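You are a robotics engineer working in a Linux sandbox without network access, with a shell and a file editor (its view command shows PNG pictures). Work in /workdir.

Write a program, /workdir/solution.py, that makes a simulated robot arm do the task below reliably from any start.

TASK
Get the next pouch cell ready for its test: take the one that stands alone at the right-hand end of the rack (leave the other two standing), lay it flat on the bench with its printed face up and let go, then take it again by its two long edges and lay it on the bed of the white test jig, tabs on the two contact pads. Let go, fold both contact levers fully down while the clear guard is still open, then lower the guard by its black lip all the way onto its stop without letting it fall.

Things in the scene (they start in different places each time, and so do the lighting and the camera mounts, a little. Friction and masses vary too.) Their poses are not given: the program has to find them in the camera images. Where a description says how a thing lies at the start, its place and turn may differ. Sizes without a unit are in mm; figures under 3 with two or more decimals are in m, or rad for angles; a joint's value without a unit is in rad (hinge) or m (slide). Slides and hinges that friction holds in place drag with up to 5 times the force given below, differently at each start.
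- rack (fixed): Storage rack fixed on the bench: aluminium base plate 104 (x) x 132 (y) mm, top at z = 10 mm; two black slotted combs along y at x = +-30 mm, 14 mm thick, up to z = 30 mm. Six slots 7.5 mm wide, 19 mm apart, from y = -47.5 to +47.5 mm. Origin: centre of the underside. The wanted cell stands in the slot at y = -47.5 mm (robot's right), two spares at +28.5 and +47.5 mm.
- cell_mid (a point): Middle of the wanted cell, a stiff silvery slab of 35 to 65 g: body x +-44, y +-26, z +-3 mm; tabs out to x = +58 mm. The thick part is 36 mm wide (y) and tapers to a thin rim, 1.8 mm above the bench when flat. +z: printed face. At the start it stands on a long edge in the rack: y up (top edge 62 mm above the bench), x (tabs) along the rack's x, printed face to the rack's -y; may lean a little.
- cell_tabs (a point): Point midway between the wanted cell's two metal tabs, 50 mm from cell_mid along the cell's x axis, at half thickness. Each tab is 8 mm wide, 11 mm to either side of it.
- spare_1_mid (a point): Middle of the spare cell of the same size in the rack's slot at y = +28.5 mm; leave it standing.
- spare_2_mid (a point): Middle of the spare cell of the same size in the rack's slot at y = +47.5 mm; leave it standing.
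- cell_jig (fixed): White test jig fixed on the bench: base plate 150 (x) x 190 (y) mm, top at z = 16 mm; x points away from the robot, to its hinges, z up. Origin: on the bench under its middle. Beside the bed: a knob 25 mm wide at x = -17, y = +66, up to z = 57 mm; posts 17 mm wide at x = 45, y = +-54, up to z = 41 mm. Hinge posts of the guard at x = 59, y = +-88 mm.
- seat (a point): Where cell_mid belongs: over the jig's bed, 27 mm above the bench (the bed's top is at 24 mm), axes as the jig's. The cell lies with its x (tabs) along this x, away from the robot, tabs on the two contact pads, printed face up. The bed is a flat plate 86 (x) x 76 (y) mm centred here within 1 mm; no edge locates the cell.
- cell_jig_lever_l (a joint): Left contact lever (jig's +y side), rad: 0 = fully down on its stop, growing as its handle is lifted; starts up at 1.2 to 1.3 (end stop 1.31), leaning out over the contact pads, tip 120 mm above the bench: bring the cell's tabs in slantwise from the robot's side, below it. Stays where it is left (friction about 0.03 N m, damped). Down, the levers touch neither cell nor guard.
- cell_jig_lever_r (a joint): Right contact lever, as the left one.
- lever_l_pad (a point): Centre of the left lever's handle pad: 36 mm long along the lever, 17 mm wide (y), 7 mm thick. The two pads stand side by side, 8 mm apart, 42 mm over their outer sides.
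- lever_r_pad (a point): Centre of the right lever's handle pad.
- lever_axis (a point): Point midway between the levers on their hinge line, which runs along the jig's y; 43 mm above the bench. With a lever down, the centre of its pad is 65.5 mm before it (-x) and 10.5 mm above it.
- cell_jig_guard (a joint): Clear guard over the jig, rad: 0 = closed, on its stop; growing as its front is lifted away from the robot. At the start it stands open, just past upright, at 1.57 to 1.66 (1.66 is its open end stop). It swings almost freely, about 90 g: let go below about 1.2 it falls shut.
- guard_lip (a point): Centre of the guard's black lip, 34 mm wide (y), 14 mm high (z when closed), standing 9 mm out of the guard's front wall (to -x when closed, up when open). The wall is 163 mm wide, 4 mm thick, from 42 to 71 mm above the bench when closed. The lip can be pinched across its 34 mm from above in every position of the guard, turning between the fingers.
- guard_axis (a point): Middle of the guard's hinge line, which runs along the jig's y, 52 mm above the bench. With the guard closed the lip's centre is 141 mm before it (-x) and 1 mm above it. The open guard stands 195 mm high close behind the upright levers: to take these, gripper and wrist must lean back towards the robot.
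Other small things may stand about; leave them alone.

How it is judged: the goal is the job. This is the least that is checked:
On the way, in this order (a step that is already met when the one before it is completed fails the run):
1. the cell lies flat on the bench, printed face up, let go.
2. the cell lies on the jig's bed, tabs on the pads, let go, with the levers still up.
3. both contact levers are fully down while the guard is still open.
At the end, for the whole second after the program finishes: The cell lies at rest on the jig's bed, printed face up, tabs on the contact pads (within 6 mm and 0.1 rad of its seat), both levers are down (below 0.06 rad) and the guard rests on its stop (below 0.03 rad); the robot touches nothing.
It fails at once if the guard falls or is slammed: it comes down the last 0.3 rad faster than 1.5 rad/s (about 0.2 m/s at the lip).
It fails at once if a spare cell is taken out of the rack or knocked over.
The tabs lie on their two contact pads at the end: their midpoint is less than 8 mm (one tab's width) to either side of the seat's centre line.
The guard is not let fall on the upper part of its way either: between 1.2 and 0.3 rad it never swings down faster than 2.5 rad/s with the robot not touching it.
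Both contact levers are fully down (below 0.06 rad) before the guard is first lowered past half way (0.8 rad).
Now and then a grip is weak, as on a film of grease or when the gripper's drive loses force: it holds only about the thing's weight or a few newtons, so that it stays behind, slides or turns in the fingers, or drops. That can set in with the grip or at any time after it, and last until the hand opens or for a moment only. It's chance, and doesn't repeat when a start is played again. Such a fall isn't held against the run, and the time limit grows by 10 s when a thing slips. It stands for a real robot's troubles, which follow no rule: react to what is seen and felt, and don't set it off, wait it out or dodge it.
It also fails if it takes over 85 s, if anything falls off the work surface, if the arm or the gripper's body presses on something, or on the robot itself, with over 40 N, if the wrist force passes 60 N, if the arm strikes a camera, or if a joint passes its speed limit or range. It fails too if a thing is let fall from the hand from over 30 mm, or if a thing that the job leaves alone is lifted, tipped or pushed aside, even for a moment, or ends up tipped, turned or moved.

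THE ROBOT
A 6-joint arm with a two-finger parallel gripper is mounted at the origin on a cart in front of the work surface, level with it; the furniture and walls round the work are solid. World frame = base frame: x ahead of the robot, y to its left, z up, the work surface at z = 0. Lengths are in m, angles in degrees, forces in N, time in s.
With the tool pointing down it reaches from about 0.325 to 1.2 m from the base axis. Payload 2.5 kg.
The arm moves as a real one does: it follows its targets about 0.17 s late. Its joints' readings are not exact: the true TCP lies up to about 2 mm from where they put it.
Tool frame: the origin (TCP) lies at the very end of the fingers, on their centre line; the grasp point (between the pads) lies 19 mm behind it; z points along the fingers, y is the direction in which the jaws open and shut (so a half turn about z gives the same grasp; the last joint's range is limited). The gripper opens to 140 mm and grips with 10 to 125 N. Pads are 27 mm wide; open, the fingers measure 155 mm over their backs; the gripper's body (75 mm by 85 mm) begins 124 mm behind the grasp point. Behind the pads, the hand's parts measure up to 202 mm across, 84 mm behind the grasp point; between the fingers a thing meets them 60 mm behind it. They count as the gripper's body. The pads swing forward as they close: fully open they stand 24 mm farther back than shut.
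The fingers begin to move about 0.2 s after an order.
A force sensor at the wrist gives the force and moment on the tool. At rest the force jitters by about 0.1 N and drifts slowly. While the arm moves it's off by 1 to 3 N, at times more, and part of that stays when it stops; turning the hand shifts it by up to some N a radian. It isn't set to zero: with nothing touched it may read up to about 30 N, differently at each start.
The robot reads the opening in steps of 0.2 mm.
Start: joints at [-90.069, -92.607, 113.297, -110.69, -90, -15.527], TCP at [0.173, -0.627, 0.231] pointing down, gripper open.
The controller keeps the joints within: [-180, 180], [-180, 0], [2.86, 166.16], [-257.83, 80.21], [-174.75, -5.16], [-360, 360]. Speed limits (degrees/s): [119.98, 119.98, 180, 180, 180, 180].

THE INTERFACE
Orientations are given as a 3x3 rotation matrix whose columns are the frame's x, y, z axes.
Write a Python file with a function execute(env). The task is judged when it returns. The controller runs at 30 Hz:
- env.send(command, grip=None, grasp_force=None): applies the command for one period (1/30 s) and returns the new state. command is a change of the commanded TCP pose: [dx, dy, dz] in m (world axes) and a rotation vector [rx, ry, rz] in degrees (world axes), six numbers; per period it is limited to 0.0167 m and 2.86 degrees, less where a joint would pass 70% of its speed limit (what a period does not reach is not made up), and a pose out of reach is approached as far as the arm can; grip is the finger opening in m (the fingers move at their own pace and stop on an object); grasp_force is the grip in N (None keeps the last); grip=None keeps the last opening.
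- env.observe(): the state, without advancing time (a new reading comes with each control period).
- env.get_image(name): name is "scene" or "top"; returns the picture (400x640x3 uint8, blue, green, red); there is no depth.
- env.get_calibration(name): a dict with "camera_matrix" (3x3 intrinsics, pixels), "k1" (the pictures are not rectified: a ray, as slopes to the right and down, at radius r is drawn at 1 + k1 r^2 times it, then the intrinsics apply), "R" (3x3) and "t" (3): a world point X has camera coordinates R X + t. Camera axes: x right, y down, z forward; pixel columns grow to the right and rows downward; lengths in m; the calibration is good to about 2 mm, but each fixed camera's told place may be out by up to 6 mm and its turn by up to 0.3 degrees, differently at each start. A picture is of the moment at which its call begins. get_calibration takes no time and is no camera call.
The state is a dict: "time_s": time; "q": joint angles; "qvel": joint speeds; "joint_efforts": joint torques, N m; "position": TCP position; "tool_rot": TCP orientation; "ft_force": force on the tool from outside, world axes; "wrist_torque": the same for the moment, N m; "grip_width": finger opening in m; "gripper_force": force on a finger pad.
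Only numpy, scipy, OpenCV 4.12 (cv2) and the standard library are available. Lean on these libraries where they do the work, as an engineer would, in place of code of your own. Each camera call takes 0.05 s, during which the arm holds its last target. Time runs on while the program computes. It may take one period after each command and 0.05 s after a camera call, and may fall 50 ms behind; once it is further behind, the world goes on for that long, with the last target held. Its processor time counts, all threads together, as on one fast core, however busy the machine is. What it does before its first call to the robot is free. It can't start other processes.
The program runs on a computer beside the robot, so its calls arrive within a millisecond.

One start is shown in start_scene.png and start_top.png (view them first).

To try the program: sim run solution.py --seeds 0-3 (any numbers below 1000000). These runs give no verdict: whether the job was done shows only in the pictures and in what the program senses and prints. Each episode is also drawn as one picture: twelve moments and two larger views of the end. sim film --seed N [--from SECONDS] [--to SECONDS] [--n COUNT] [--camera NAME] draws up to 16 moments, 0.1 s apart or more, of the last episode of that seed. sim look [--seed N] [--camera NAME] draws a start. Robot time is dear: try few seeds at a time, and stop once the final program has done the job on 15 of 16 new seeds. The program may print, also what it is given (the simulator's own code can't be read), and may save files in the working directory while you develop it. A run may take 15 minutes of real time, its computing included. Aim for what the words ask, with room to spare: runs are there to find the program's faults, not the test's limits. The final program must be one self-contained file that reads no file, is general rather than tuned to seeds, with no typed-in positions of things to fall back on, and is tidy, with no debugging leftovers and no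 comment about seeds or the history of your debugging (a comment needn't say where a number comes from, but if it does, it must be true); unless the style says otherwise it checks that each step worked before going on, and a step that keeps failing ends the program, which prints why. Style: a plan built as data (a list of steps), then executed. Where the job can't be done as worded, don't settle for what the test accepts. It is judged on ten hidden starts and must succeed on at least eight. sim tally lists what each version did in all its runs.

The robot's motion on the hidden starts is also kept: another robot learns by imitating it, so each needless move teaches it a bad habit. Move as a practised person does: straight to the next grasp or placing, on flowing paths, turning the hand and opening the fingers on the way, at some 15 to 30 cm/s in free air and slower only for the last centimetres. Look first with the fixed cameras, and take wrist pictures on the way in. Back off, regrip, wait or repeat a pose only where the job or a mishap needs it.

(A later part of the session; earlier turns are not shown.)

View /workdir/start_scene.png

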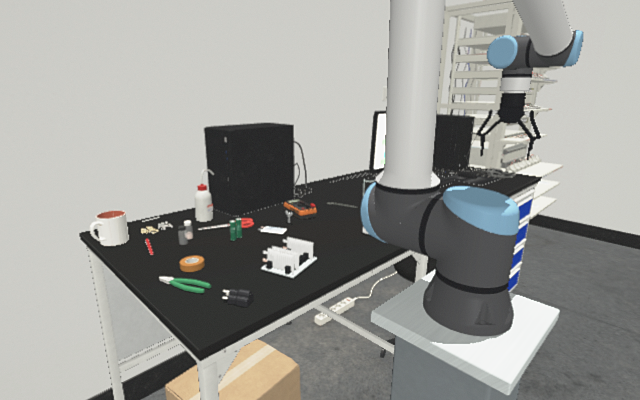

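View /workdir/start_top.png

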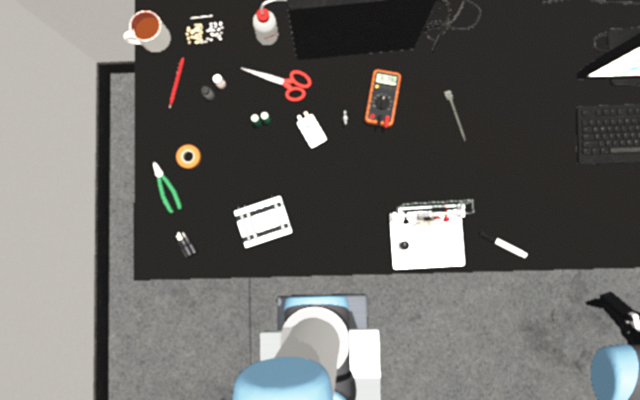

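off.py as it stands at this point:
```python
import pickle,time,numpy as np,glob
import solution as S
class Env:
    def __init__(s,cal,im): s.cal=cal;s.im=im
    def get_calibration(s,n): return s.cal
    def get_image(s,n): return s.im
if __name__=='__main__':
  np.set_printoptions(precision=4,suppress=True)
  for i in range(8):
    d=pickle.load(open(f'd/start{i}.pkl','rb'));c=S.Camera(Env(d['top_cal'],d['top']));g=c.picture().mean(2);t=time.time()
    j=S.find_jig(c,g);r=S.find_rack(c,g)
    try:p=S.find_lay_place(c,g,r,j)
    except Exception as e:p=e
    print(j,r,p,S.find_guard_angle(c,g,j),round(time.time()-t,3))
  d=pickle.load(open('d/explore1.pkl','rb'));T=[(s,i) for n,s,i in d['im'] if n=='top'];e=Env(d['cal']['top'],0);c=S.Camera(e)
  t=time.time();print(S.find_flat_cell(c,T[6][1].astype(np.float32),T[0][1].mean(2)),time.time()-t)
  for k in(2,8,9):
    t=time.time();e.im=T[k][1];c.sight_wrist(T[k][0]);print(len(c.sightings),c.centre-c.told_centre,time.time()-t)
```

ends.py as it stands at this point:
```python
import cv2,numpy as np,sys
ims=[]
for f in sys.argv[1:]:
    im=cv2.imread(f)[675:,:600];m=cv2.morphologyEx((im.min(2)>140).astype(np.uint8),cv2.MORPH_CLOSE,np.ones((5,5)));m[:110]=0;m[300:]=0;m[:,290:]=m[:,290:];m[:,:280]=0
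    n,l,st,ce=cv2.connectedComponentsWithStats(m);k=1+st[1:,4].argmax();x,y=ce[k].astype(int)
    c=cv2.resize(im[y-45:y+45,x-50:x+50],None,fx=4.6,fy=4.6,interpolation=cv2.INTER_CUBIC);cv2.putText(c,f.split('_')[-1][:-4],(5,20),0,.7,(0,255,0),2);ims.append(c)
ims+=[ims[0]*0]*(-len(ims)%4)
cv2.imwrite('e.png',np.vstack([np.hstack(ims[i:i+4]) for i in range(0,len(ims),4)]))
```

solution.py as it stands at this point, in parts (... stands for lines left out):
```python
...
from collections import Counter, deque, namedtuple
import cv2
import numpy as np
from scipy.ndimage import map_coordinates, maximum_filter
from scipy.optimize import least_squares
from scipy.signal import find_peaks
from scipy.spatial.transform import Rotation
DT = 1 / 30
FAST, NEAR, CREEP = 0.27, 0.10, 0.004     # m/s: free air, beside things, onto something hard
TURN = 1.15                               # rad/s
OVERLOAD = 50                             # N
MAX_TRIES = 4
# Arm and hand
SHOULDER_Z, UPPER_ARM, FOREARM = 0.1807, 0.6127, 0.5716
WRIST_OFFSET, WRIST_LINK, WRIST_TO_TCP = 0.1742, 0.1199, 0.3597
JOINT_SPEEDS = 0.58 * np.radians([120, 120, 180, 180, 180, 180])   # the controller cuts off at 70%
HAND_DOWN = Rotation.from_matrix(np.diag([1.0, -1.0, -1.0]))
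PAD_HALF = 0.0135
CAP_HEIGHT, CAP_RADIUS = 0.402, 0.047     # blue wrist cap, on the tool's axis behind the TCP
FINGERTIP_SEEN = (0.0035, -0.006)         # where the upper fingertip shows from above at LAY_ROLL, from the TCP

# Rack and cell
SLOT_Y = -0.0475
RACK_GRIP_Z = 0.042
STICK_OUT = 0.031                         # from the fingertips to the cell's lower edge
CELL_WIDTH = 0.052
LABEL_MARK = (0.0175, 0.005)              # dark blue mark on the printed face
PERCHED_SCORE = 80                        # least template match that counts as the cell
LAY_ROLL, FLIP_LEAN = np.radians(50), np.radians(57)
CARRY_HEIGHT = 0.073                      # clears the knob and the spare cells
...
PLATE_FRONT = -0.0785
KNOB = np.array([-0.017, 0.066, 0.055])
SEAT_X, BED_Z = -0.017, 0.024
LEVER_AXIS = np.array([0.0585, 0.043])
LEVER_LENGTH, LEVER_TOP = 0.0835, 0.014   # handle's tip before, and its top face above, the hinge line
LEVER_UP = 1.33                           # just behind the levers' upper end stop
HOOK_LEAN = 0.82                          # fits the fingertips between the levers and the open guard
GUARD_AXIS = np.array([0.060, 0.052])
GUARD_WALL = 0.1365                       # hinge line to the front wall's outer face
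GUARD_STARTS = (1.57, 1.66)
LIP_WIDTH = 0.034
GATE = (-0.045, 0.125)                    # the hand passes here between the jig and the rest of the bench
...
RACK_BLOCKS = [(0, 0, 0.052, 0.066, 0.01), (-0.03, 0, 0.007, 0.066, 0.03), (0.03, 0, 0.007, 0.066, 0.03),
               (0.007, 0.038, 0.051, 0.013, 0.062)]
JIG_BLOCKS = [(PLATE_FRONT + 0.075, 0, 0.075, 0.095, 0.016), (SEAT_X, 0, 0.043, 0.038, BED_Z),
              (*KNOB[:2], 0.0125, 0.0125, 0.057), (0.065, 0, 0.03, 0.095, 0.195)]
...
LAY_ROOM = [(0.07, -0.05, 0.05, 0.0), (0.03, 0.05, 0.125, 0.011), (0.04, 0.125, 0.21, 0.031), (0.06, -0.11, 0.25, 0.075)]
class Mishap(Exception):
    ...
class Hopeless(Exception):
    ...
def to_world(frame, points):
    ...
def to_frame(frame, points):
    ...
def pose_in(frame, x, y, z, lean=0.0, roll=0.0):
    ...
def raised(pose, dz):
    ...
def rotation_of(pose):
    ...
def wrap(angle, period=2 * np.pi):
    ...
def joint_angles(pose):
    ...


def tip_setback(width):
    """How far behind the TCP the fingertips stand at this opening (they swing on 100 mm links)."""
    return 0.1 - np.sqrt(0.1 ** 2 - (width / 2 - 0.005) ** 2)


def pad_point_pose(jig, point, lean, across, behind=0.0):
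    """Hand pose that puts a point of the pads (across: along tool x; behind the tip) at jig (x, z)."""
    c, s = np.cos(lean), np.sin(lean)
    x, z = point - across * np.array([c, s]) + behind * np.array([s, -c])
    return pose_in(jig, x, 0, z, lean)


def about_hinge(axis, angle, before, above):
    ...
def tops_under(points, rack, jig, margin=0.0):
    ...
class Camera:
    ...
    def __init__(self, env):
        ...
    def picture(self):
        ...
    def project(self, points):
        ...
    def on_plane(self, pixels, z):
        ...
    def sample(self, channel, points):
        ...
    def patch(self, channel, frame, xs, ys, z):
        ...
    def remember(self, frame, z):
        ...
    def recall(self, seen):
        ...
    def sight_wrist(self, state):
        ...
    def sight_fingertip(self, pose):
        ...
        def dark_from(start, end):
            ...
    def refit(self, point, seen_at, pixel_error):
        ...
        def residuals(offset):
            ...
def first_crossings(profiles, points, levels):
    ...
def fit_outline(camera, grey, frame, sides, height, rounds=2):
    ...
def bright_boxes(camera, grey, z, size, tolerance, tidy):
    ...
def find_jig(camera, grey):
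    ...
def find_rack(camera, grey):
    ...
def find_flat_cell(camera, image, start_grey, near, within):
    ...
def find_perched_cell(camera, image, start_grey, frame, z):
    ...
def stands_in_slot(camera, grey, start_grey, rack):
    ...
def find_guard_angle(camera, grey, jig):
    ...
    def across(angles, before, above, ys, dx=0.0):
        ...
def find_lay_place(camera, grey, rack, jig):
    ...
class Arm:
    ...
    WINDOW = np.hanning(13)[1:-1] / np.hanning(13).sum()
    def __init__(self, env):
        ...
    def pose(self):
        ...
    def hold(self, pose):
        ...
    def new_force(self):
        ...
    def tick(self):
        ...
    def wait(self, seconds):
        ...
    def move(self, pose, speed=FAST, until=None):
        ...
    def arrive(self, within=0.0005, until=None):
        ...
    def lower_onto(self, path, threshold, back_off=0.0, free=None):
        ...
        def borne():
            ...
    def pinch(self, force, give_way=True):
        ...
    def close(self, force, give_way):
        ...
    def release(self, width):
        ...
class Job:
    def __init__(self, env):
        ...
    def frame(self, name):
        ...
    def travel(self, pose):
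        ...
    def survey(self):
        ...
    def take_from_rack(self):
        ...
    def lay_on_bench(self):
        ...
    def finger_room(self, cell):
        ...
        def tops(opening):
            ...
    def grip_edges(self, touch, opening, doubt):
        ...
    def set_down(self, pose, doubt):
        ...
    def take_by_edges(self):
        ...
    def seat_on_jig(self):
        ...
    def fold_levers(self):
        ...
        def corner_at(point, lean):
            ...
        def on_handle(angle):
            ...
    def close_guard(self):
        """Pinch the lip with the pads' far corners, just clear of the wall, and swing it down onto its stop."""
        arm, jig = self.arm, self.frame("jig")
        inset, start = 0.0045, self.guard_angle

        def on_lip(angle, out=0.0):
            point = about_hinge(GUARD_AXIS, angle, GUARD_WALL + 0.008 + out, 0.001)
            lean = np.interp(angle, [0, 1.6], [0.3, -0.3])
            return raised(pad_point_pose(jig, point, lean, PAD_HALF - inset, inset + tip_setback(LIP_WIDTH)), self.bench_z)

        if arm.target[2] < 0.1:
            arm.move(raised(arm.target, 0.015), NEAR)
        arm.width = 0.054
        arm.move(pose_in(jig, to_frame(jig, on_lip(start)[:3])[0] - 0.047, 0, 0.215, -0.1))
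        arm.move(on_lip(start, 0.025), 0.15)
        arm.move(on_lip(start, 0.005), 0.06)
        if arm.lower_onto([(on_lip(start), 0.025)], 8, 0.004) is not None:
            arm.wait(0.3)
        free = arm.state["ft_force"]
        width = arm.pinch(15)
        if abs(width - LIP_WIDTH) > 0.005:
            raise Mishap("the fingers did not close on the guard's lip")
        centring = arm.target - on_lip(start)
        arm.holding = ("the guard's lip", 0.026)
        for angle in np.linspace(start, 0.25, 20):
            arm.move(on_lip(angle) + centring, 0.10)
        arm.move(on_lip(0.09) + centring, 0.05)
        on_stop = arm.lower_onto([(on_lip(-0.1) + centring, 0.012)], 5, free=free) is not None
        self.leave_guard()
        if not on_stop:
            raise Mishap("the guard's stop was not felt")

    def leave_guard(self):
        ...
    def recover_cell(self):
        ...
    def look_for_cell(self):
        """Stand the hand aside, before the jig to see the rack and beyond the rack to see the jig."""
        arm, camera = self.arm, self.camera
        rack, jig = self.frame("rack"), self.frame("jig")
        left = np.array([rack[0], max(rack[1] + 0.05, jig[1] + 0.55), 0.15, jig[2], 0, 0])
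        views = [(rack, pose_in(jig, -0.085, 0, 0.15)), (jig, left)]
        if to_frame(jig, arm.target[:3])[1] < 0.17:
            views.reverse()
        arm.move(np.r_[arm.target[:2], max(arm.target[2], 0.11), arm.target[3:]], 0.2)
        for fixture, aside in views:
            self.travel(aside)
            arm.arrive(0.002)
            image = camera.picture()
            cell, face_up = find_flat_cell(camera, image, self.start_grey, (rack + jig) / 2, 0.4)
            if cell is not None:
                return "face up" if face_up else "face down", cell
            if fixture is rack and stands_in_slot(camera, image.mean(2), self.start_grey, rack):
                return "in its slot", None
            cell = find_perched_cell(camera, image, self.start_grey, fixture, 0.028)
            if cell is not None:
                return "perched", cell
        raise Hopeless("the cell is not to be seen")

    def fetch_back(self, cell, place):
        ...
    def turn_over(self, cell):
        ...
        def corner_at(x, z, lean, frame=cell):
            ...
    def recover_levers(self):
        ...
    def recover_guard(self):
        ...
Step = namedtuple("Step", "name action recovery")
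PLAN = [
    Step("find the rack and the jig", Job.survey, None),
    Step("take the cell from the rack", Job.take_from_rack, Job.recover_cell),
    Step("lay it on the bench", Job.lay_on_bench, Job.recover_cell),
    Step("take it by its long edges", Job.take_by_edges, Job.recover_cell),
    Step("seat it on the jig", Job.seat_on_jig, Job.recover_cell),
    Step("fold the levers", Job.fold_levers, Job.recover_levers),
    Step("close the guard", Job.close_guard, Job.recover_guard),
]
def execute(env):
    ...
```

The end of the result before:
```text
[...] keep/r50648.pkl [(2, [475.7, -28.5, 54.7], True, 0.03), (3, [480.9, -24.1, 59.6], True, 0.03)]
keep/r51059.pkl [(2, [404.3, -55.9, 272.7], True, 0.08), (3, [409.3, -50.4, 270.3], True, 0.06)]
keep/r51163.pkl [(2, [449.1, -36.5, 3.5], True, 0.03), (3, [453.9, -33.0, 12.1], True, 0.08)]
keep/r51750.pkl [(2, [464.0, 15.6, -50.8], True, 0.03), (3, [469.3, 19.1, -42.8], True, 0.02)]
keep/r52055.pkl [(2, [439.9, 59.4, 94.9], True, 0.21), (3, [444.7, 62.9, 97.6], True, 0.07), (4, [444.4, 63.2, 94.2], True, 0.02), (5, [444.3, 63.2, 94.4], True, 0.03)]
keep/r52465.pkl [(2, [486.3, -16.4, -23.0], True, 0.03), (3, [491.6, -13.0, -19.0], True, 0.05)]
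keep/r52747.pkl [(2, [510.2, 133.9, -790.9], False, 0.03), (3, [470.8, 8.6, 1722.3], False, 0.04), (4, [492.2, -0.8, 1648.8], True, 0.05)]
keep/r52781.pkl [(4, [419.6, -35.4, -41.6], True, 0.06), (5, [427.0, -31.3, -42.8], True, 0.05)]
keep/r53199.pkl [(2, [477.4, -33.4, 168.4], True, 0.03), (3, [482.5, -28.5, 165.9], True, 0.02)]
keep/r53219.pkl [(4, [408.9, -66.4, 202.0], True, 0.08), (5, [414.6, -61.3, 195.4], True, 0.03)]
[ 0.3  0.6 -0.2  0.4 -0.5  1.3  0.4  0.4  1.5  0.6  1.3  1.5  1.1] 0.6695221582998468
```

```bash
cd /workdir; sed -i 's/FINGERTIP_SEEN = (0.0035, -0.006)  /FINGERTIP_SEEN = (0.0035, -0.0054) /' solution.py; awk 'length>120{print FILENAME": "FNR": "length}' solution.py; sed -n '14,66p;300,560p' solution.py; grep -n print solution.py
```

```text
solution.py: 60: 121
solution.py: 701: 123

DT = 1 / 30
FAST, NEAR, CREEP = 0.27, 0.10, 0.004     # m/s: free air, beside things, onto something hard
TURN = 1.15                               # rad/s
OVERLOAD = 50                             # N
MAX_TRIES = 4

# Arm and hand
SHOULDER_Z, UPPER_ARM, FOREARM = 0.1807, 0.6127, 0.5716
WRIST_OFFSET, WRIST_LINK, WRIST_TO_TCP = 0.1742, 0.1199, 0.3597
JOINT_SPEEDS = 0.58 * np.radians([120, 120, 180, 180, 180, 180])   # the controller cuts off at 70%
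HAND_DOWN = Rotation.from_matrix(np.diag([1.0, -1.0, -1.0]))
PAD_HALF = 0.0135
CAP_HEIGHT, CAP_RADIUS = 0.402, 0.047     # blue wrist cap, on the tool's axis behind the TCP
FINGERTIP_SEEN = (0.0035, -0.0054)        # where the upper fingertip shows from above at LAY_ROLL, from the TCP

# Rack and cell
SLOT_Y = -0.0475
RACK_GRIP_Z = 0.042
STICK_OUT = 0.031                         # from the fingertips to the cell's lower edge
CELL_WIDTH = 0.052
LABEL_MARK = (0.0175, 0.005)              # dark blue mark on the printed face
PERCHED_SCORE = 80                        # least template match that counts as the cell
LAY_ROLL, FLIP_LEAN = np.radians(50), np.radians(57)
CARRY_HEIGHT = 0.073                      # clears the knob and the spare cells

# Jig, in its own frame; axes are (x, z)
PLATE_FRONT = -0.0785
KNOB = np.array([-0.017, 0.066, 0.055])
SEAT_X, BED_Z = -0.017, 0.024
LEVER_AXIS = np.array([0.0585, 0.043])
LEVER_LENGTH, LEVER_TOP = 0.0835, 0.014   # handle's tip before, and its top face above, the hinge line
LEVER_UP = 1.33                           # just behind the levers' upper end stop
HOOK_LEAN = 0.82                          # fits the fingertips between the levers and the open guard
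GUARD_AXIS = np.array([0.060, 0.052])
GUARD_WALL = 0.1365                       # hinge line to the front wall's outer face
GUARD_STARTS = (1.57, 1.66)
LIP_WIDTH = 0.034
GATE = (-0.045, 0.125)                    # the hand passes here between the jig and the rest of the bench

# What a fingertip may land on: (x, y, half length, half width, top)
RACK_BLOCKS = [(0, 0, 0.052, 0.066, 0.01), (-0.03, 0, 0.007, 0.066, 0.03), (0.03, 0, 0.007, 0.066, 0.03),
               (0.007, 0.038, 0.051, 0.013, 0.062)]
JIG_BLOCKS = [(PLATE_FRONT + 0.075, 0, 0.075, 0.095, 0.016), (SEAT_X, 0, 0.043, 0.038, BED_Z),
              (*KNOB[:2], 0.0125, 0.0125, 0.057), (0.065, 0, 0.03, 0.095, 0.195)]
# Room needed where the cell is laid down, the hand tilted to its left: (half length, from y, to y, free above z)
LAY_ROOM = [(0.07, -0.05, 0.05, 0.0), (0.03, 0.05, 0.125, 0.011), (0.04, 0.125, 0.21, 0.031), (0.06, -0.11, 0.25, 0.075)]


class Mishap(Exception):
    """A step did not work, but the job may be taken up again."""


            return frame
    raise Hopeless("the jig is not to be seen")


def find_rack(camera, grey):
    """A bright plate of the rack's size, crossed by two dark combs."""
    sides = [((s, 0), 0.052, -0.058, 0.058) for s in (-1, 1)] + [((0, s), 0.066, -0.046, 0.046) for s in (-1, 1)]
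    for box in bright_boxes(camera, grey, 0.01, (0.104, 0.132), 0.018, (cv2.MORPH_CLOSE, 7)):
        frame, agreement = fit_outline(camera, grey, box, sides, 0.01)
        comb_a, middle, comb_b = camera.patch(grey, frame, [-0.03, 0, 0.03], np.linspace(-0.03, 0.01, 9), 0.025).mean(1)
        if agreement > 0.5 and max(comb_a, comb_b) < middle - 20:
            return frame
    raise Hopeless("the rack is not to be seen")


def find_flat_cell(camera, image, start_grey, near, within):
    """The cell lying on bench that was bare at the start: (frame or None, printed face up)."""
    grey, red = image.mean(2), image[..., 2] - image[..., 0]
    new = grey * (grey - start_grey > 35)
    sides = [((-1, 0), 0.044, -0.02, 0.02)] + [((0, s), CELL_WIDTH / 2, -0.038, 0.038) for s in (-1, 1)]
    tab_xs = np.linspace(0.05, 0.058, 5)
    for box in bright_boxes(camera, new, 0.003, (0.094, 0.054), 0.016, (cv2.MORPH_OPEN, 7)):
        if np.linalg.norm(box[:2] - near[:2]) > within:
            continue
        for heading in (box[2], wrap(box[2] + np.pi)):
            frame, agreement = fit_outline(camera, grey, np.r_[box[:2], heading], sides, 0.003)
            right, gap, left = camera.patch(grey, frame, tab_xs, [-0.011, 0, 0.011], 0.003).mean(0)
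            if agreement > 0.7 and min(left, right) > gap + 25:
                # Seen on the printed face with the tabs ahead, the copper tab is the right one.
                tabs = camera.patch(red, frame, tab_xs, np.linspace(-0.019, 0.019, 20), 0.003)
                return frame, tabs[:, 10:].mean() - tabs[:, :10].mean() < 2
    return None, False


def find_perched_cell(camera, image, start_grey, frame, z):
    """Frame of the cell where it has fallen on or against the rack or the jig, or None.

    White on white its outline is lost, so the match rests on the dark that it covers and on its blue print.
    """
    step = 0.002
    grid = np.arange(-0.2, 0.2, step)
    now, before, blue = (camera.patch(channel, frame, grid, grid, z)
                         for channel in (image.mean(2), start_grey, image[..., 0] - image[..., 2]))
    covered, dark = np.clip((now - before - 30) / 100, 0, 1), np.clip((170 - now) / 80, 0, 1)
    blue = np.where(now > 190, blue - np.median(blue[now > 220]), 0)
    evidence = np.dstack([covered, dark, np.tanh(blue / 5), np.clip(blue / 30, 0, 1)]).astype(np.float32)
    near = np.arange(-35, 36) * step
    square = np.stack(np.meshgrid(near, near, [0], indexing="ij"), -1)[:, :, 0]
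    best = (PERCHED_SCORE, None)
    for turn in np.radians(np.arange(-180, 180, 4)):
        x, y, _ = np.moveaxis(to_frame((0, 0, turn), square), -1, 0)
        body = (abs(x) < 0.046) & (abs(y) < 0.028) | (abs(x - 0.051) < 0.008) & (abs(abs(y) - 0.011) < 0.005)
        around = (abs(x) < 0.056) & (abs(y) < 0.039) & ~body
        label = (abs(x) < 0.033) & (abs(y) < 0.014)
        mark = np.exp(-((x - LABEL_MARK[0]) ** 2 + (y - LABEL_MARK[1]) ** 2) / 0.004 ** 2)
        template = np.dstack([1.0 * body - around, -1.5 * body, 0.4 * label, 12 * mark]).astype(np.float32)
        _, score, _, (j, i) = cv2.minMaxLoc(cv2.matchTemplate(evidence, template, cv2.TM_CCORR))
        score -= 8 * abs(turn)            # with little to go by, the cell has most likely kept its heading
        if score > best[0]:
            best = (score, np.r_[to_world(frame, [grid[i + 35], grid[j + 35], 0])[:2], frame[2] + turn])
    return best[1]


def stands_in_slot(camera, grey, start_grey, rack):
    """Whether the combs look as they did at the start, with the wanted cell crossing them."""
    ys = np.linspace(-0.066, 0.01, 39)
    now, before = (camera.patch(g, rack, [-0.03, 0.03], ys, 0.03) for g in (grey, start_grey))
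    slot = abs(ys - SLOT_Y) < 0.003
    return (now - before)[:, slot].mean() > -35 and (now - before)[:, ~slot].mean() < 25


def find_guard_angle(camera, grey, jig):
    """Angle of the guard while it stands open, None once it is shut.

    Against the bench its upper front edge shows as a thin bright line; against the plate its lip shows dark.
    """
    def across(angles, before, above, ys, dx=0.0):
        xz = np.array([about_hinge(GUARD_AXIS, angle, before, above) for angle in angles])
        return camera.sample(grey, to_world(jig, np.stack(np.broadcast_arrays(xz[:, :1] + dx, ys, xz[:, 1:]), -1)))

    angles, ys = np.arange(1.35, 1.7, 0.005), np.linspace(-0.075, 0.075, 60)
    line, before, behind = (across(angles, GUARD_WALL, 0.019, ys, dx) for dx in (0, -0.005, 0.005))
    ridge = np.median(line - np.maximum(before, behind), axis=1) * (np.median(behind, axis=1) < 200)
    lines = angles[find_peaks(ridge, height=10, distance=10)[0]]
    if len(lines) and lines[-1] > 1.53:   # a nearer line may be the guard's rear edge
        return np.clip(lines[-1], *GUARD_STARTS)
    angles = np.arange(0.9, 1.45, 0.01)
    lip, flanks = (across(angles, GUARD_WALL + 0.009, 0.001, np.array(ys)).max(1)
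                   for ys in (np.linspace(-0.011, 0.011, 9), [-0.04, -0.028, 0.028, 0.04]))
    dark = lip < 0.6 * flanks
    if dark.any():
        return angles[dark][0] + 0.04
    return lines[-1] if len(lines) else None


def find_lay_place(camera, grey, rack, jig):
    """Bare bench on the way from rack to jig, with room for the cell and the tilted hand."""
    step = 0.005
    x, y = np.meshgrid(np.arange(-0.3, 0.3, step), np.arange(0.0, 0.65, step), indexing="ij")
    points = to_world(jig, np.stack([x, y, np.zeros_like(x)], -1))
    # Sharp edges that are neither the rack's nor the jig's belong to other things, or to the bench's rim.
    edges = camera.sample(cv2.morphologyEx(grey, cv2.MORPH_GRADIENT, np.ones((3, 3))), points) > 40
    other = edges & (tops_under(points, rack, jig, 0.015) == 0)
    heights = np.maximum(tops_under(points, rack, jig, step / 2), 0.07 * other)
    free = (np.hypot(points[..., 0], points[..., 1]) > 0.37) & (y > GATE[1] + 0.005 + 0.85 * np.maximum(x - GATE[0], 0))
    for half, right, left, above in LAY_ROOM:
        half, right, left = (round(length / step) for length in (half, right, left))
        highest = maximum_filter(heights, (2 * half + 1, left - right + 1), mode="nearest")
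        free &= np.roll(highest, -(left + right) // 2, axis=1) <= above
    away = np.linalg.norm(points[..., :2] - (rack[:2] + to_world(jig, [-0.04, 0, 0])[:2]) / 2, axis=-1)
    away[~free] = np.inf
    if away.min() > 0.2:
        raise Hopeless("there is no free place on the bench to lay the cell")
    return np.r_[points.reshape(-1, 3)[away.argmin(), :2], jig[2]]


# ---------------------------------------------------------------- motion

class Arm:
    """Streams straight segments through a smoothing window, so that one move flows into the next."""

    WINDOW = np.hanning(13)[1:-1] / np.hanning(13).sum()

    def __init__(self, env):
        self.env = env
        self.state = env.observe()
        self.command = self.pose()
        self.forces = deque([self.state["ft_force"]] * 15, 15)
        self.width = self.grip_force = None
        self.holding = None               # (name, least opening) while a thing must stay in the fingers
        self.hold(self.command)

    def pose(self):
        yaw, pitch, roll = (Rotation.from_matrix(self.state["tool_rot"]) * HAND_DOWN.inv()).as_euler("ZYX")
        return np.r_[self.state["position"], yaw, -pitch, -roll]

    def hold(self, pose):
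        """Drop what is left of the path and stay at this pose."""
        self.target = np.array(pose)
        self.recent = deque([self.target] * len(self.WINDOW), len(self.WINDOW))

    def new_force(self):
        """Force that has come up within the last few tenths of a second."""
        return self.forces[-1] - np.median(list(self.forces)[:-3], axis=0)

    def tick(self):
        self.recent.append(self.target)
        command = self.WINDOW @ np.array(self.recent)
        turn = (rotation_of(command) * rotation_of(self.command).inv()).as_rotvec(degrees=True)
        self.state = self.env.send(np.r_[command[:3] - self.command[:3], turn],
                                   grip=self.width, grasp_force=self.grip_force)
        self.command = command
        self.forces.append(self.state["ft_force"])
        if np.linalg.norm(self.new_force()) > OVERLOAD:
            raise Hopeless("the hand has run into something")
        if self.holding and self.state["grip_width"] < self.holding[1]:
            lost, self.holding = self.holding[0], None
            self.target = self.recent[len(self.recent) // 2]
            raise Mishap(f"{lost} slipped out of the fingers")

    def wait(self, seconds):
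        for _ in range(round(seconds / DT)):
            self.tick()

    def move(self, pose, speed=FAST, until=None):
        """Head for a pose without waiting to arrive. True if `until` came true on the way."""
        start = self.target
        way = pose - start
        joints = np.array([joint_angles(start + way * share) for share in np.linspace(0, 1, 6)])
        seconds = max(np.linalg.norm(way[:3]) / speed, np.linalg.norm(way[3:]) / TURN,
                      5 * (np.abs(wrap(np.diff(joints, axis=0))) / JOINT_SPEEDS).max())
        steps = max(1, int(np.ceil(seconds / DT)))
        for i in range(1, steps + 1):
            self.target = start + way * i / steps
            self.tick()
            if until and until():
                return True
        return False

    def arrive(self, within=0.0005, until=None):
        for _ in range(24):
            if np.linalg.norm(self.state["position"] - self.target[:3]) < within:
                break
            self.tick()
            if until and until():
                return True
        return False

    def lower_onto(self, path, threshold, back_off=0.0, free=None):
        """Follow (pose, speed) pairs until something bears the hand. Returns the pose there, or None.

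        Given `free`, the force read with nothing touched, a downward pull that eases off does not count.
        """
        def borne():
            return self.new_force()[2] > threshold and (free is None or self.forces[-1][2] - free[2] > threshold)

        if any(self.move(pose, speed, borne) for pose, speed in path) or self.arrive(until=borne):
            contact = np.r_[self.state["position"], self.command[3:]]
            self.hold(raised(contact, back_off))
            return contact
        return None

    def pinch(self, force, give_way=True):
        """Close on a thing; a grip that feels slack is taken afresh. Returns the opening."""
        opening = self.state["grip_width"]
        self.close(force, give_way)
        if self.state["grip_width"] > 0.002 and self.state["gripper_force"] < force / 2:
            print(f"{self.state['time_s']:.1f} s: the grip is weak, gripping again")
            self.release(min(opening, self.state["grip_width"] + 0.012))
            self.close(force, give_way)
        return self.state["grip_width"]

    def close(self, force, give_way):
        """Close gently; giving way sideways centres the hand on a thing that cannot move."""
        free = np.median(list(self.forces)[-3:], axis=0)
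        sideways = np.r_[self.state["tool_rot"][:, 1], 0, 0, 0]
        self.width, self.grip_force, steady = self.state["grip_width"], force, 0
        for _ in range(60):
            self.width = max(0.0, self.width - 0.07 * DT)
            push = (self.state["ft_force"] - free) @ sideways[:3] if give_way else 0.0
            if abs(push) > 1.5:
                self.hold(self.target + sideways * np.clip(0.0008 * push, -0.012, 0.012) * DT)
            before = self.state["grip_width"]
            self.tick()
            pressing = self.width == 0 or before - self.width > 0.02
            stalled = pressing and abs(self.state["grip_width"] - before) < 0.0005
            steady = steady + 1 if stalled and abs(push) < 4 else 0
            if steady >= (4 if self.state["gripper_force"] > force / 2 else 12):
                break
        self.width = 0.0

    def release(self, width):
        self.holding, self.width = None, width
        for _ in range(20):
            self.tick()
            if self.state["grip_width"] > width - 0.003:
                break


# ---------------------------------------------------------------- the steps

class Job:
    def __init__(self, env):
        self.arm, self.camera = Arm(env), Camera(env)
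        self.seen = {}
        self.start_grey = self.guard_angle = None
        self.bench_z = 0.0                # the height that the arm reads when its TCP is at bench level
        self.carry_z = 0.0                # the TCP's height above what the held cell lay on

    def frame(self, name):
        return self.camera.recall(self.seen[name])

    def travel(self, pose):
        """Head for a pose; between the jig and the rest of the bench, pass in front of the open guard."""
        jig = self.frame("jig")
        if (to_frame(jig, self.arm.target[:3])[1] > GATE[1]) != (to_frame(jig, pose[:3])[1] > GATE[1]):
            self.arm.move(np.r_[to_world(jig, [*GATE, pose[2]]), pose[3:]])
        self.arm.move(pose)

    def survey(self):
        camera = self.camera
35:LABEL_MARK = (0.0175, 0.005)              # dark blue mark on the printed face
316:    """The cell lying on bench that was bare at the start: (frame or None, printed face up)."""
328:                # Seen on the printed face with the tabs ahead, the copper tab is the right one.
337:    White on white its outline is lost, so the match rests on the dark that it covers and on its blue print.
507:            print(f"{self.state['time_s']:.1f} s: the grip is weak, gripping again")
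604:            raise Mishap("the cell is not to be seen lying flat, printed face up")
742:            print(f"The cell is {lie}.")
827:        print("The guard is shut." if self.guard_angle is None else "The guard is still open.")
859:            print(f"{job.arm.state['time_s']:.1f} s, {step.name}: {trouble}")
861:                print("Giving up.")
864:    print(f"Done after {job.arm.state['time_s']:.1f} s.")
```

```bash
cd /workdir; python3 - <<'E'
import pickle,glob,numpy as np,solution as S,an4
from off import Env
np.set_printoptions(precision=0,suppress=True,linewidth=200)
ys = np.linspace(-0.066, 0.01, 39);slot = abs(ys - S.SLOT_Y) < 0.003
def v(c,g,r): return c.patch(g,r,[-.03,.03],ys,.03)
for f in sorted(glob.glob('keep/r*.pkl'))+['keep/bad0.pkl']:
    d=pickle.load(open(f,'rb'));c=S.Camera(Env(d['cal']['top'],0));I=[i[2].astype(np.float32).mean(2) for i in d['im'] if i[0]=='top'];r=S.find_rack(c,I[0]);b=v(c,I[0],r)
    o=[('end',v(c,I[-1],r))]+([('inslot',v(c,I[2],r))] if f[-9:-4] in('52781','53219','/bad0') else [])
    print(f,r[1].round(2),'start',b[:,slot].mean().round(),b[:,~slot].mean().round(),[(n,int(a[:,slot].mean()),int((a-b)[:,slot].mean()),int((a-b)[:,~slot].mean())) for n,a in o])
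E
```

```text
keep/r49252.pkl 0.23 start 237.0 71.0 [('end', 47, -189, -16)]
keep/r49904.pkl 0.1 start 227.0 80.0 [('end', 34, -192, -27)]
keep/r50314.pkl 0.24 start 203.0 100.0 [('end', 70, -132, -22)]
keep/r50488.pkl 0.29 start 199.0 85.0 [('end', 62, -135, -12)]
keep/r50648.pkl 0.25 start 216.0 131.0 [('end', 90, -125, -25)]
keep/r51059.pkl 0.15 start 207.0 90.0 [('end', 61, -145, -10)]
keep/r51163.pkl 0.25 start 203.0 86.0 [('end', 61, -141, 1)]
keep/r51750.pkl 0.24 start 188.0 93.0 [('end', 63, -124, -15)]
keep/r52055.pkl 0.18 start 207.0 64.0 [('end', 68, -138, -10)]
keep/r52465.pkl 0.27 start 232.0 120.0 [('end', 105, -126, -22)]
keep/r52747.pkl 0.24 start 242.0 89.0 [('end', 54, -187, -22)]
keep/r52781.pkl 0.1 start 224.0 58.0 [('end', 41, -182, -7), ('inslot', 234, 10, 4)]
keep/r53199.pkl 0.23 start 225.0 84.0 [('end', 47, -176, -23)]
keep/r53219.pkl 0.18 start 250.0 94.0 [('end', 57, -192, -30), ('inslot', 225, -24, -19)]
keep/bad0.pkl 0.24 start 242.0 89.0 [('end', 55, -187, -22), ('inslot', 208, -34, -25)]
```

```bash
cd /workdir; python3 - <<'E'
s=open('solution.py').read()
def rep(a,b):
    global s
    assert s.count(a)==1,(a,s.count(a)); s=s.replace(a,b)
rep(".mean() > -35 and",".mean() > -80 and")
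rep('''        for fixture, aside in views:
''','''        pictures = []
        for fixture, aside in views:
''')
rep('''                return "in its slot", None
''','''                return "in its slot", None
            pictures.append((fixture, image))
        for fixture, image in pictures:
''')
rep("(0.04, 0.125, 0.21, 0.031), (0.06","(0.04, 0.125, 0.21, 0.031),\n            (0.06")
rep('''            return raised(pad_point_pose(jig, point, lean, PAD_HALF - inset, inset + tip_setback(LIP_WIDTH)), self.bench_z)
''','''            pose = pad_point_pose(jig, point, lean, PAD_HALF - inset, inset + tip_setback(LIP_WIDTH))
            return raised(pose, self.bench_z)
''')
rep("def pad_point_pose(jig, point","def pad_point_pose(frame, point");rep("behind the tip) at jig (x, z).","behind the tip) at the frame's (x, z).");rep("    return pose_in(jig, x, 0, z, lean)","    return pose_in(frame, x, 0, z, lean)")
rep('''        if arm.lower_onto([(on_lip(start), 0.025)], 8, 0.004) is not None:
            arm.wait(0.3)
''','''        if arm.lower_onto([(on_lip(start), 0.025)], 8, 0.004) is not None:
            arm.wait(0.3)                 # met the wall: let the hand back off first
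''')
open('solution.py','w').write(s)
E
sim run solution.py --seeds 200-207 | grep -v -E "printed|drawn"; python3 ends.py $(ls -t pics/film_*_20[0-7].png | sort -t_ -k3)
```

View /workdir/e.png

```text
seed 200: ran (28.4 s)
  peaks (forces smoothed over 0.04 s; joint_speed as a share of its limit): {'wrist_N': 19.32, 'joint_speed': 0.51}
    Done after 27.1 s.
seed 201: ran (28.4 s)
  peaks (forces smoothed over 0.04 s; joint_speed as a share of its limit): {'wrist_N': 23.12, 'joint_speed': 0.56}
    Done after 27.1 s.
seed 202: ran (27.9 s)
  peaks (forces smoothed over 0.04 s; joint_speed as a share of its limit): {'wrist_N': 20.22, 'joint_speed': 0.55}
    Done after 26.6 s.
seed 203: ran (28.63 s)
  peaks (forces smoothed over 0.04 s; joint_speed as a share of its limit): {'wrist_N': 21.67, 'joint_speed': 0.45}
    Done after 27.3 s.
seed 204: ran (28.33 s)
  peaks (forces smoothed over 0.04 s; joint_speed as a share of its limit): {'wrist_N': 25.64, 'joint_speed': 0.43}
    Done after 27.0 s.
seed 205: ran (28.63 s)
  peaks (forces smoothed over 0.04 s; joint_speed as a share of its limit): {'wrist_N': 22.35, 'joint_speed': 0.5}
    Done after 27.3 s.
seed 206: ran (28.1 s)
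  peaks (forces smoothed over 0.04 s; joint_speed as a share of its limit): {'wrist_N': 21.62, 'joint_speed': 0.41}
    Done after 26.8 s.
seed 207: ran (27.9 s)
  peaks (forces smoothed over 0.04 s; joint_speed as a share of its limit): {'wrist_N': 26.87, 'joint_speed': 0.44}
    Done after 26.6 s.
8 run
```

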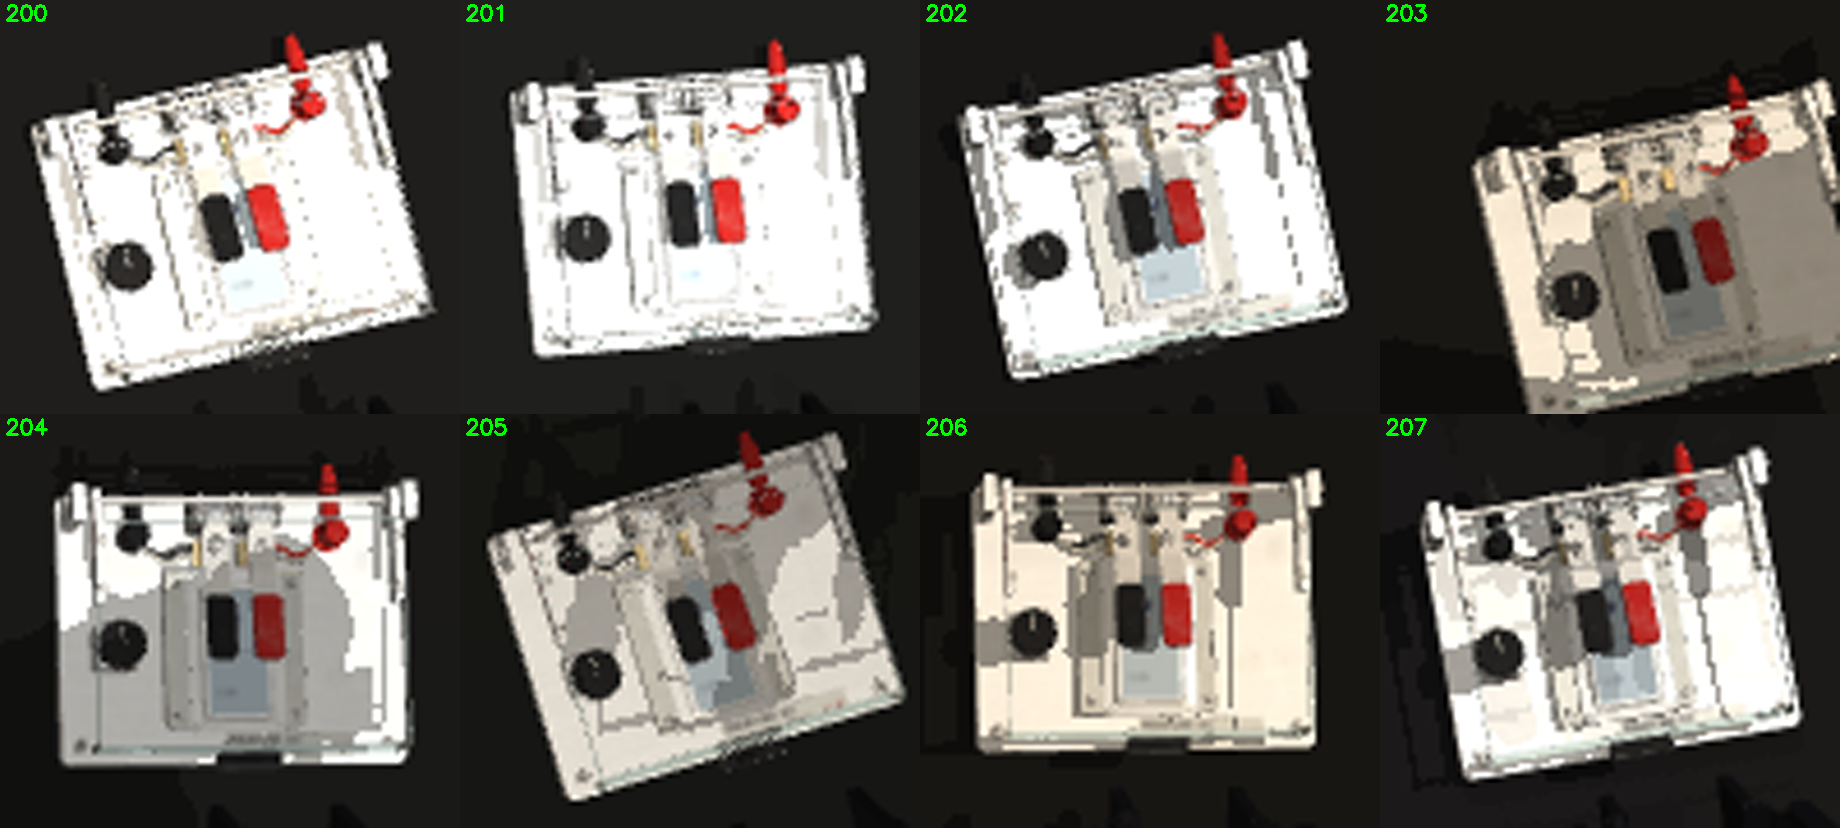

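```bash
cd /workdir; sim run solution.py --seeds 208-215 | grep -v -E "printed|drawn"; python3 ends.py $(ls pics/film_*_20[89].png pics/film_*_21[0-5].png | sort -t_ -k3); sim tally | tail -2
```

View /workdir/e.png

```text
seed 208: ran (28.13 s)
  peaks (forces smoothed over 0.04 s; joint_speed as a share of its limit): {'wrist_N': 22.51, 'joint_speed': 0.43}
    Done after 26.8 s.
seed 209: ran (28.4 s)
  peaks (forces smoothed over 0.04 s; joint_speed as a share of its limit): {'wrist_N': 28.01, 'joint_speed': 0.47}
    Done after 27.1 s.
seed 210: ran (27.93 s)
  peaks (forces smoothed over 0.04 s; joint_speed as a share of its limit): {'wrist_N': 25.44, 'joint_speed': 0.48}
    Done after 26.6 s.
seed 211: ran (27.63 s)
  peaks (forces smoothed over 0.04 s; joint_speed as a share of its limit): {'wrist_N': 24.89, 'joint_speed': 0.43}
    Done after 26.3 s.
seed 212: ran (28.3 s)
  peaks (forces smoothed over 0.04 s; joint_speed as a share of its limit): {'wrist_N': 17.98, 'joint_speed': 0.48}
    Done after 27.0 s.
seed 213: ran (27.87 s)
  peaks (forces smoothed over 0.04 s; joint_speed as a share of its limit): {'wrist_N': 20.33, 'joint_speed': 0.48}
    Done after 26.6 s.
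seed 214: ran (28.23 s)
  peaks (forces smoothed over 0.04 s; joint_speed as a share of its limit): {'wrist_N': 19.82, 'joint_speed': 0.4}
    Done after 26.9 s.
seed 215: ran (28.13 s)
  peaks (forces smoothed over 0.04 s; joint_speed as a share of its limit): {'wrist_N': 22.91, 'joint_speed': 0.48}
    Done after 26.8 s.
8 run
version 14, dev.py: 6 runs, on seeds 108,110-111,116,130,134; peak wrist force 25 N, highest fall 2 mm, largest shift of a thing to be left alone 0 mm
version 15, solution.py as it stands: 16 runs, on seeds 200-215; peak wrist force 28 N, highest fall 2 mm, largest shift of a thing to be left alone 0 mm
```

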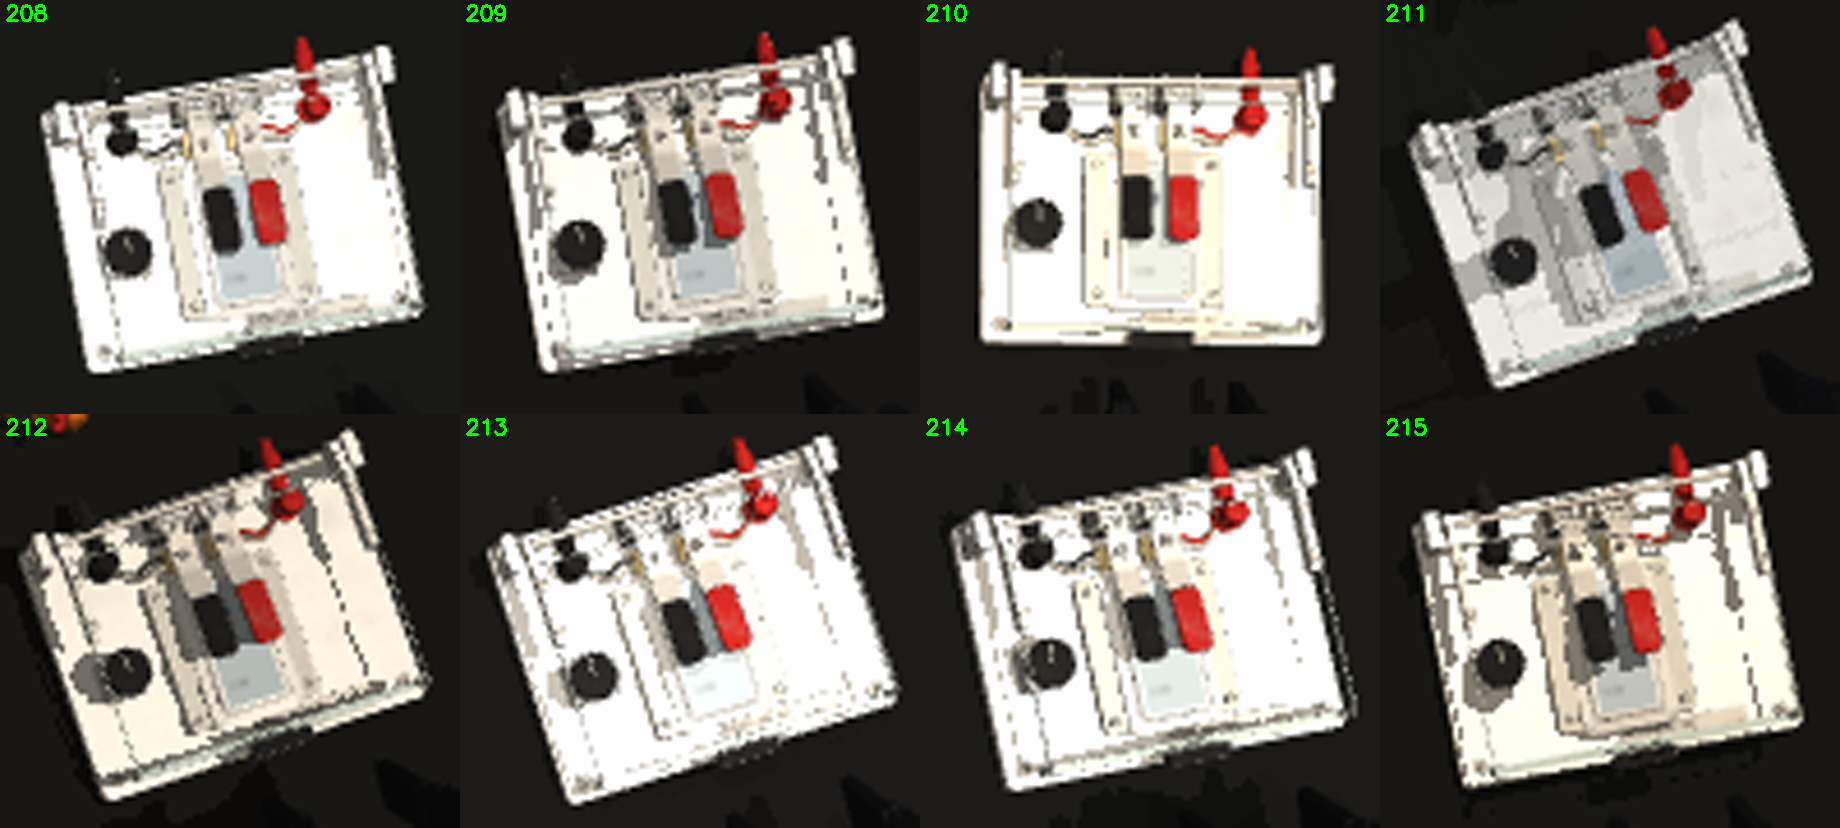

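```bash
cd /workdir; python3 - <<'E'
import pickle,numpy as np,solution as S
from scipy.spatial.transform import Rotation as R
class Mock:
    def __init__(s,d,ims): s.d=d;s.ims=ims;s.s=dict(d['log'][0]);s.weak=True;s.obj=0
    def observe(s): return s.s
    def get_calibration(s,n): return s.d['cal'][n]
    def get_image(s,n): return s.ims.pop(0) if len(s.ims)>1 else s.ims[0]
    def send(s,c,grip=None,grasp_force=None):
        o=dict(s.s);o['position']=o['position']+c[:3];o['tool_rot']=R.from_rotvec(c[3:],degrees=True).as_matrix()@o['tool_rot'];o['time_s']+=1/30
        if grip is not None:
            if o['gripper_force']>0 and grip>s.obj:s.weak=False
            o['grip_width']=max(grip,s.obj);o['gripper_force']=0 if grip>=s.obj else (2.5 if s.weak else grasp_force)
        s.s=o;return o
for f,i in(('drop51163',-2),('drop50648',-2),('drop53199',-2),('drop50488',-2),('bad0',2),('r52747',2)):
    d=pickle.load(open(f'keep/{f}.pkl','rb'));m=Mock(d,[d['im'][0][2],d['im'][i][2]]);j=S.Job(m);j.survey();print(f,j.look_for_cell())
m.obj=.005;j.arm.release(.022);print(j.arm.pinch(22),m.s['gripper_force'])
E
grep -n -i -E "seed|open\(|pickle|debug" solution.py; wc -l solution.py; sim tally | tail -1; rm -f dev.py probe.py
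```

```text
drop51163 ('perched', array([ 0.45822917, -0.30661613, -0.05632451]))
drop50648 ('perched', array([ 0.51193526, -0.26185903, -0.29006432]))
drop53199 ('face up', array([ 0.49128765, -0.15140281,  0.17012038]))
drop50488 ('perched', array([ 0.44351632, -0.26679976,  0.1150643 ]))
bad0 ('in its slot', None)
r52747 ('face down', array([ 0.51021483,  0.13394406, -0.79091611]))
5.0 s: the grip is weak, gripping again
0.005 22
869 solution.py
version 15, solution.py as it stands: 16 runs, on seeds 200-215; peak wrist force 28 N, highest fall 2 mm, largest shift of a thing to be left alone 0 mm
```

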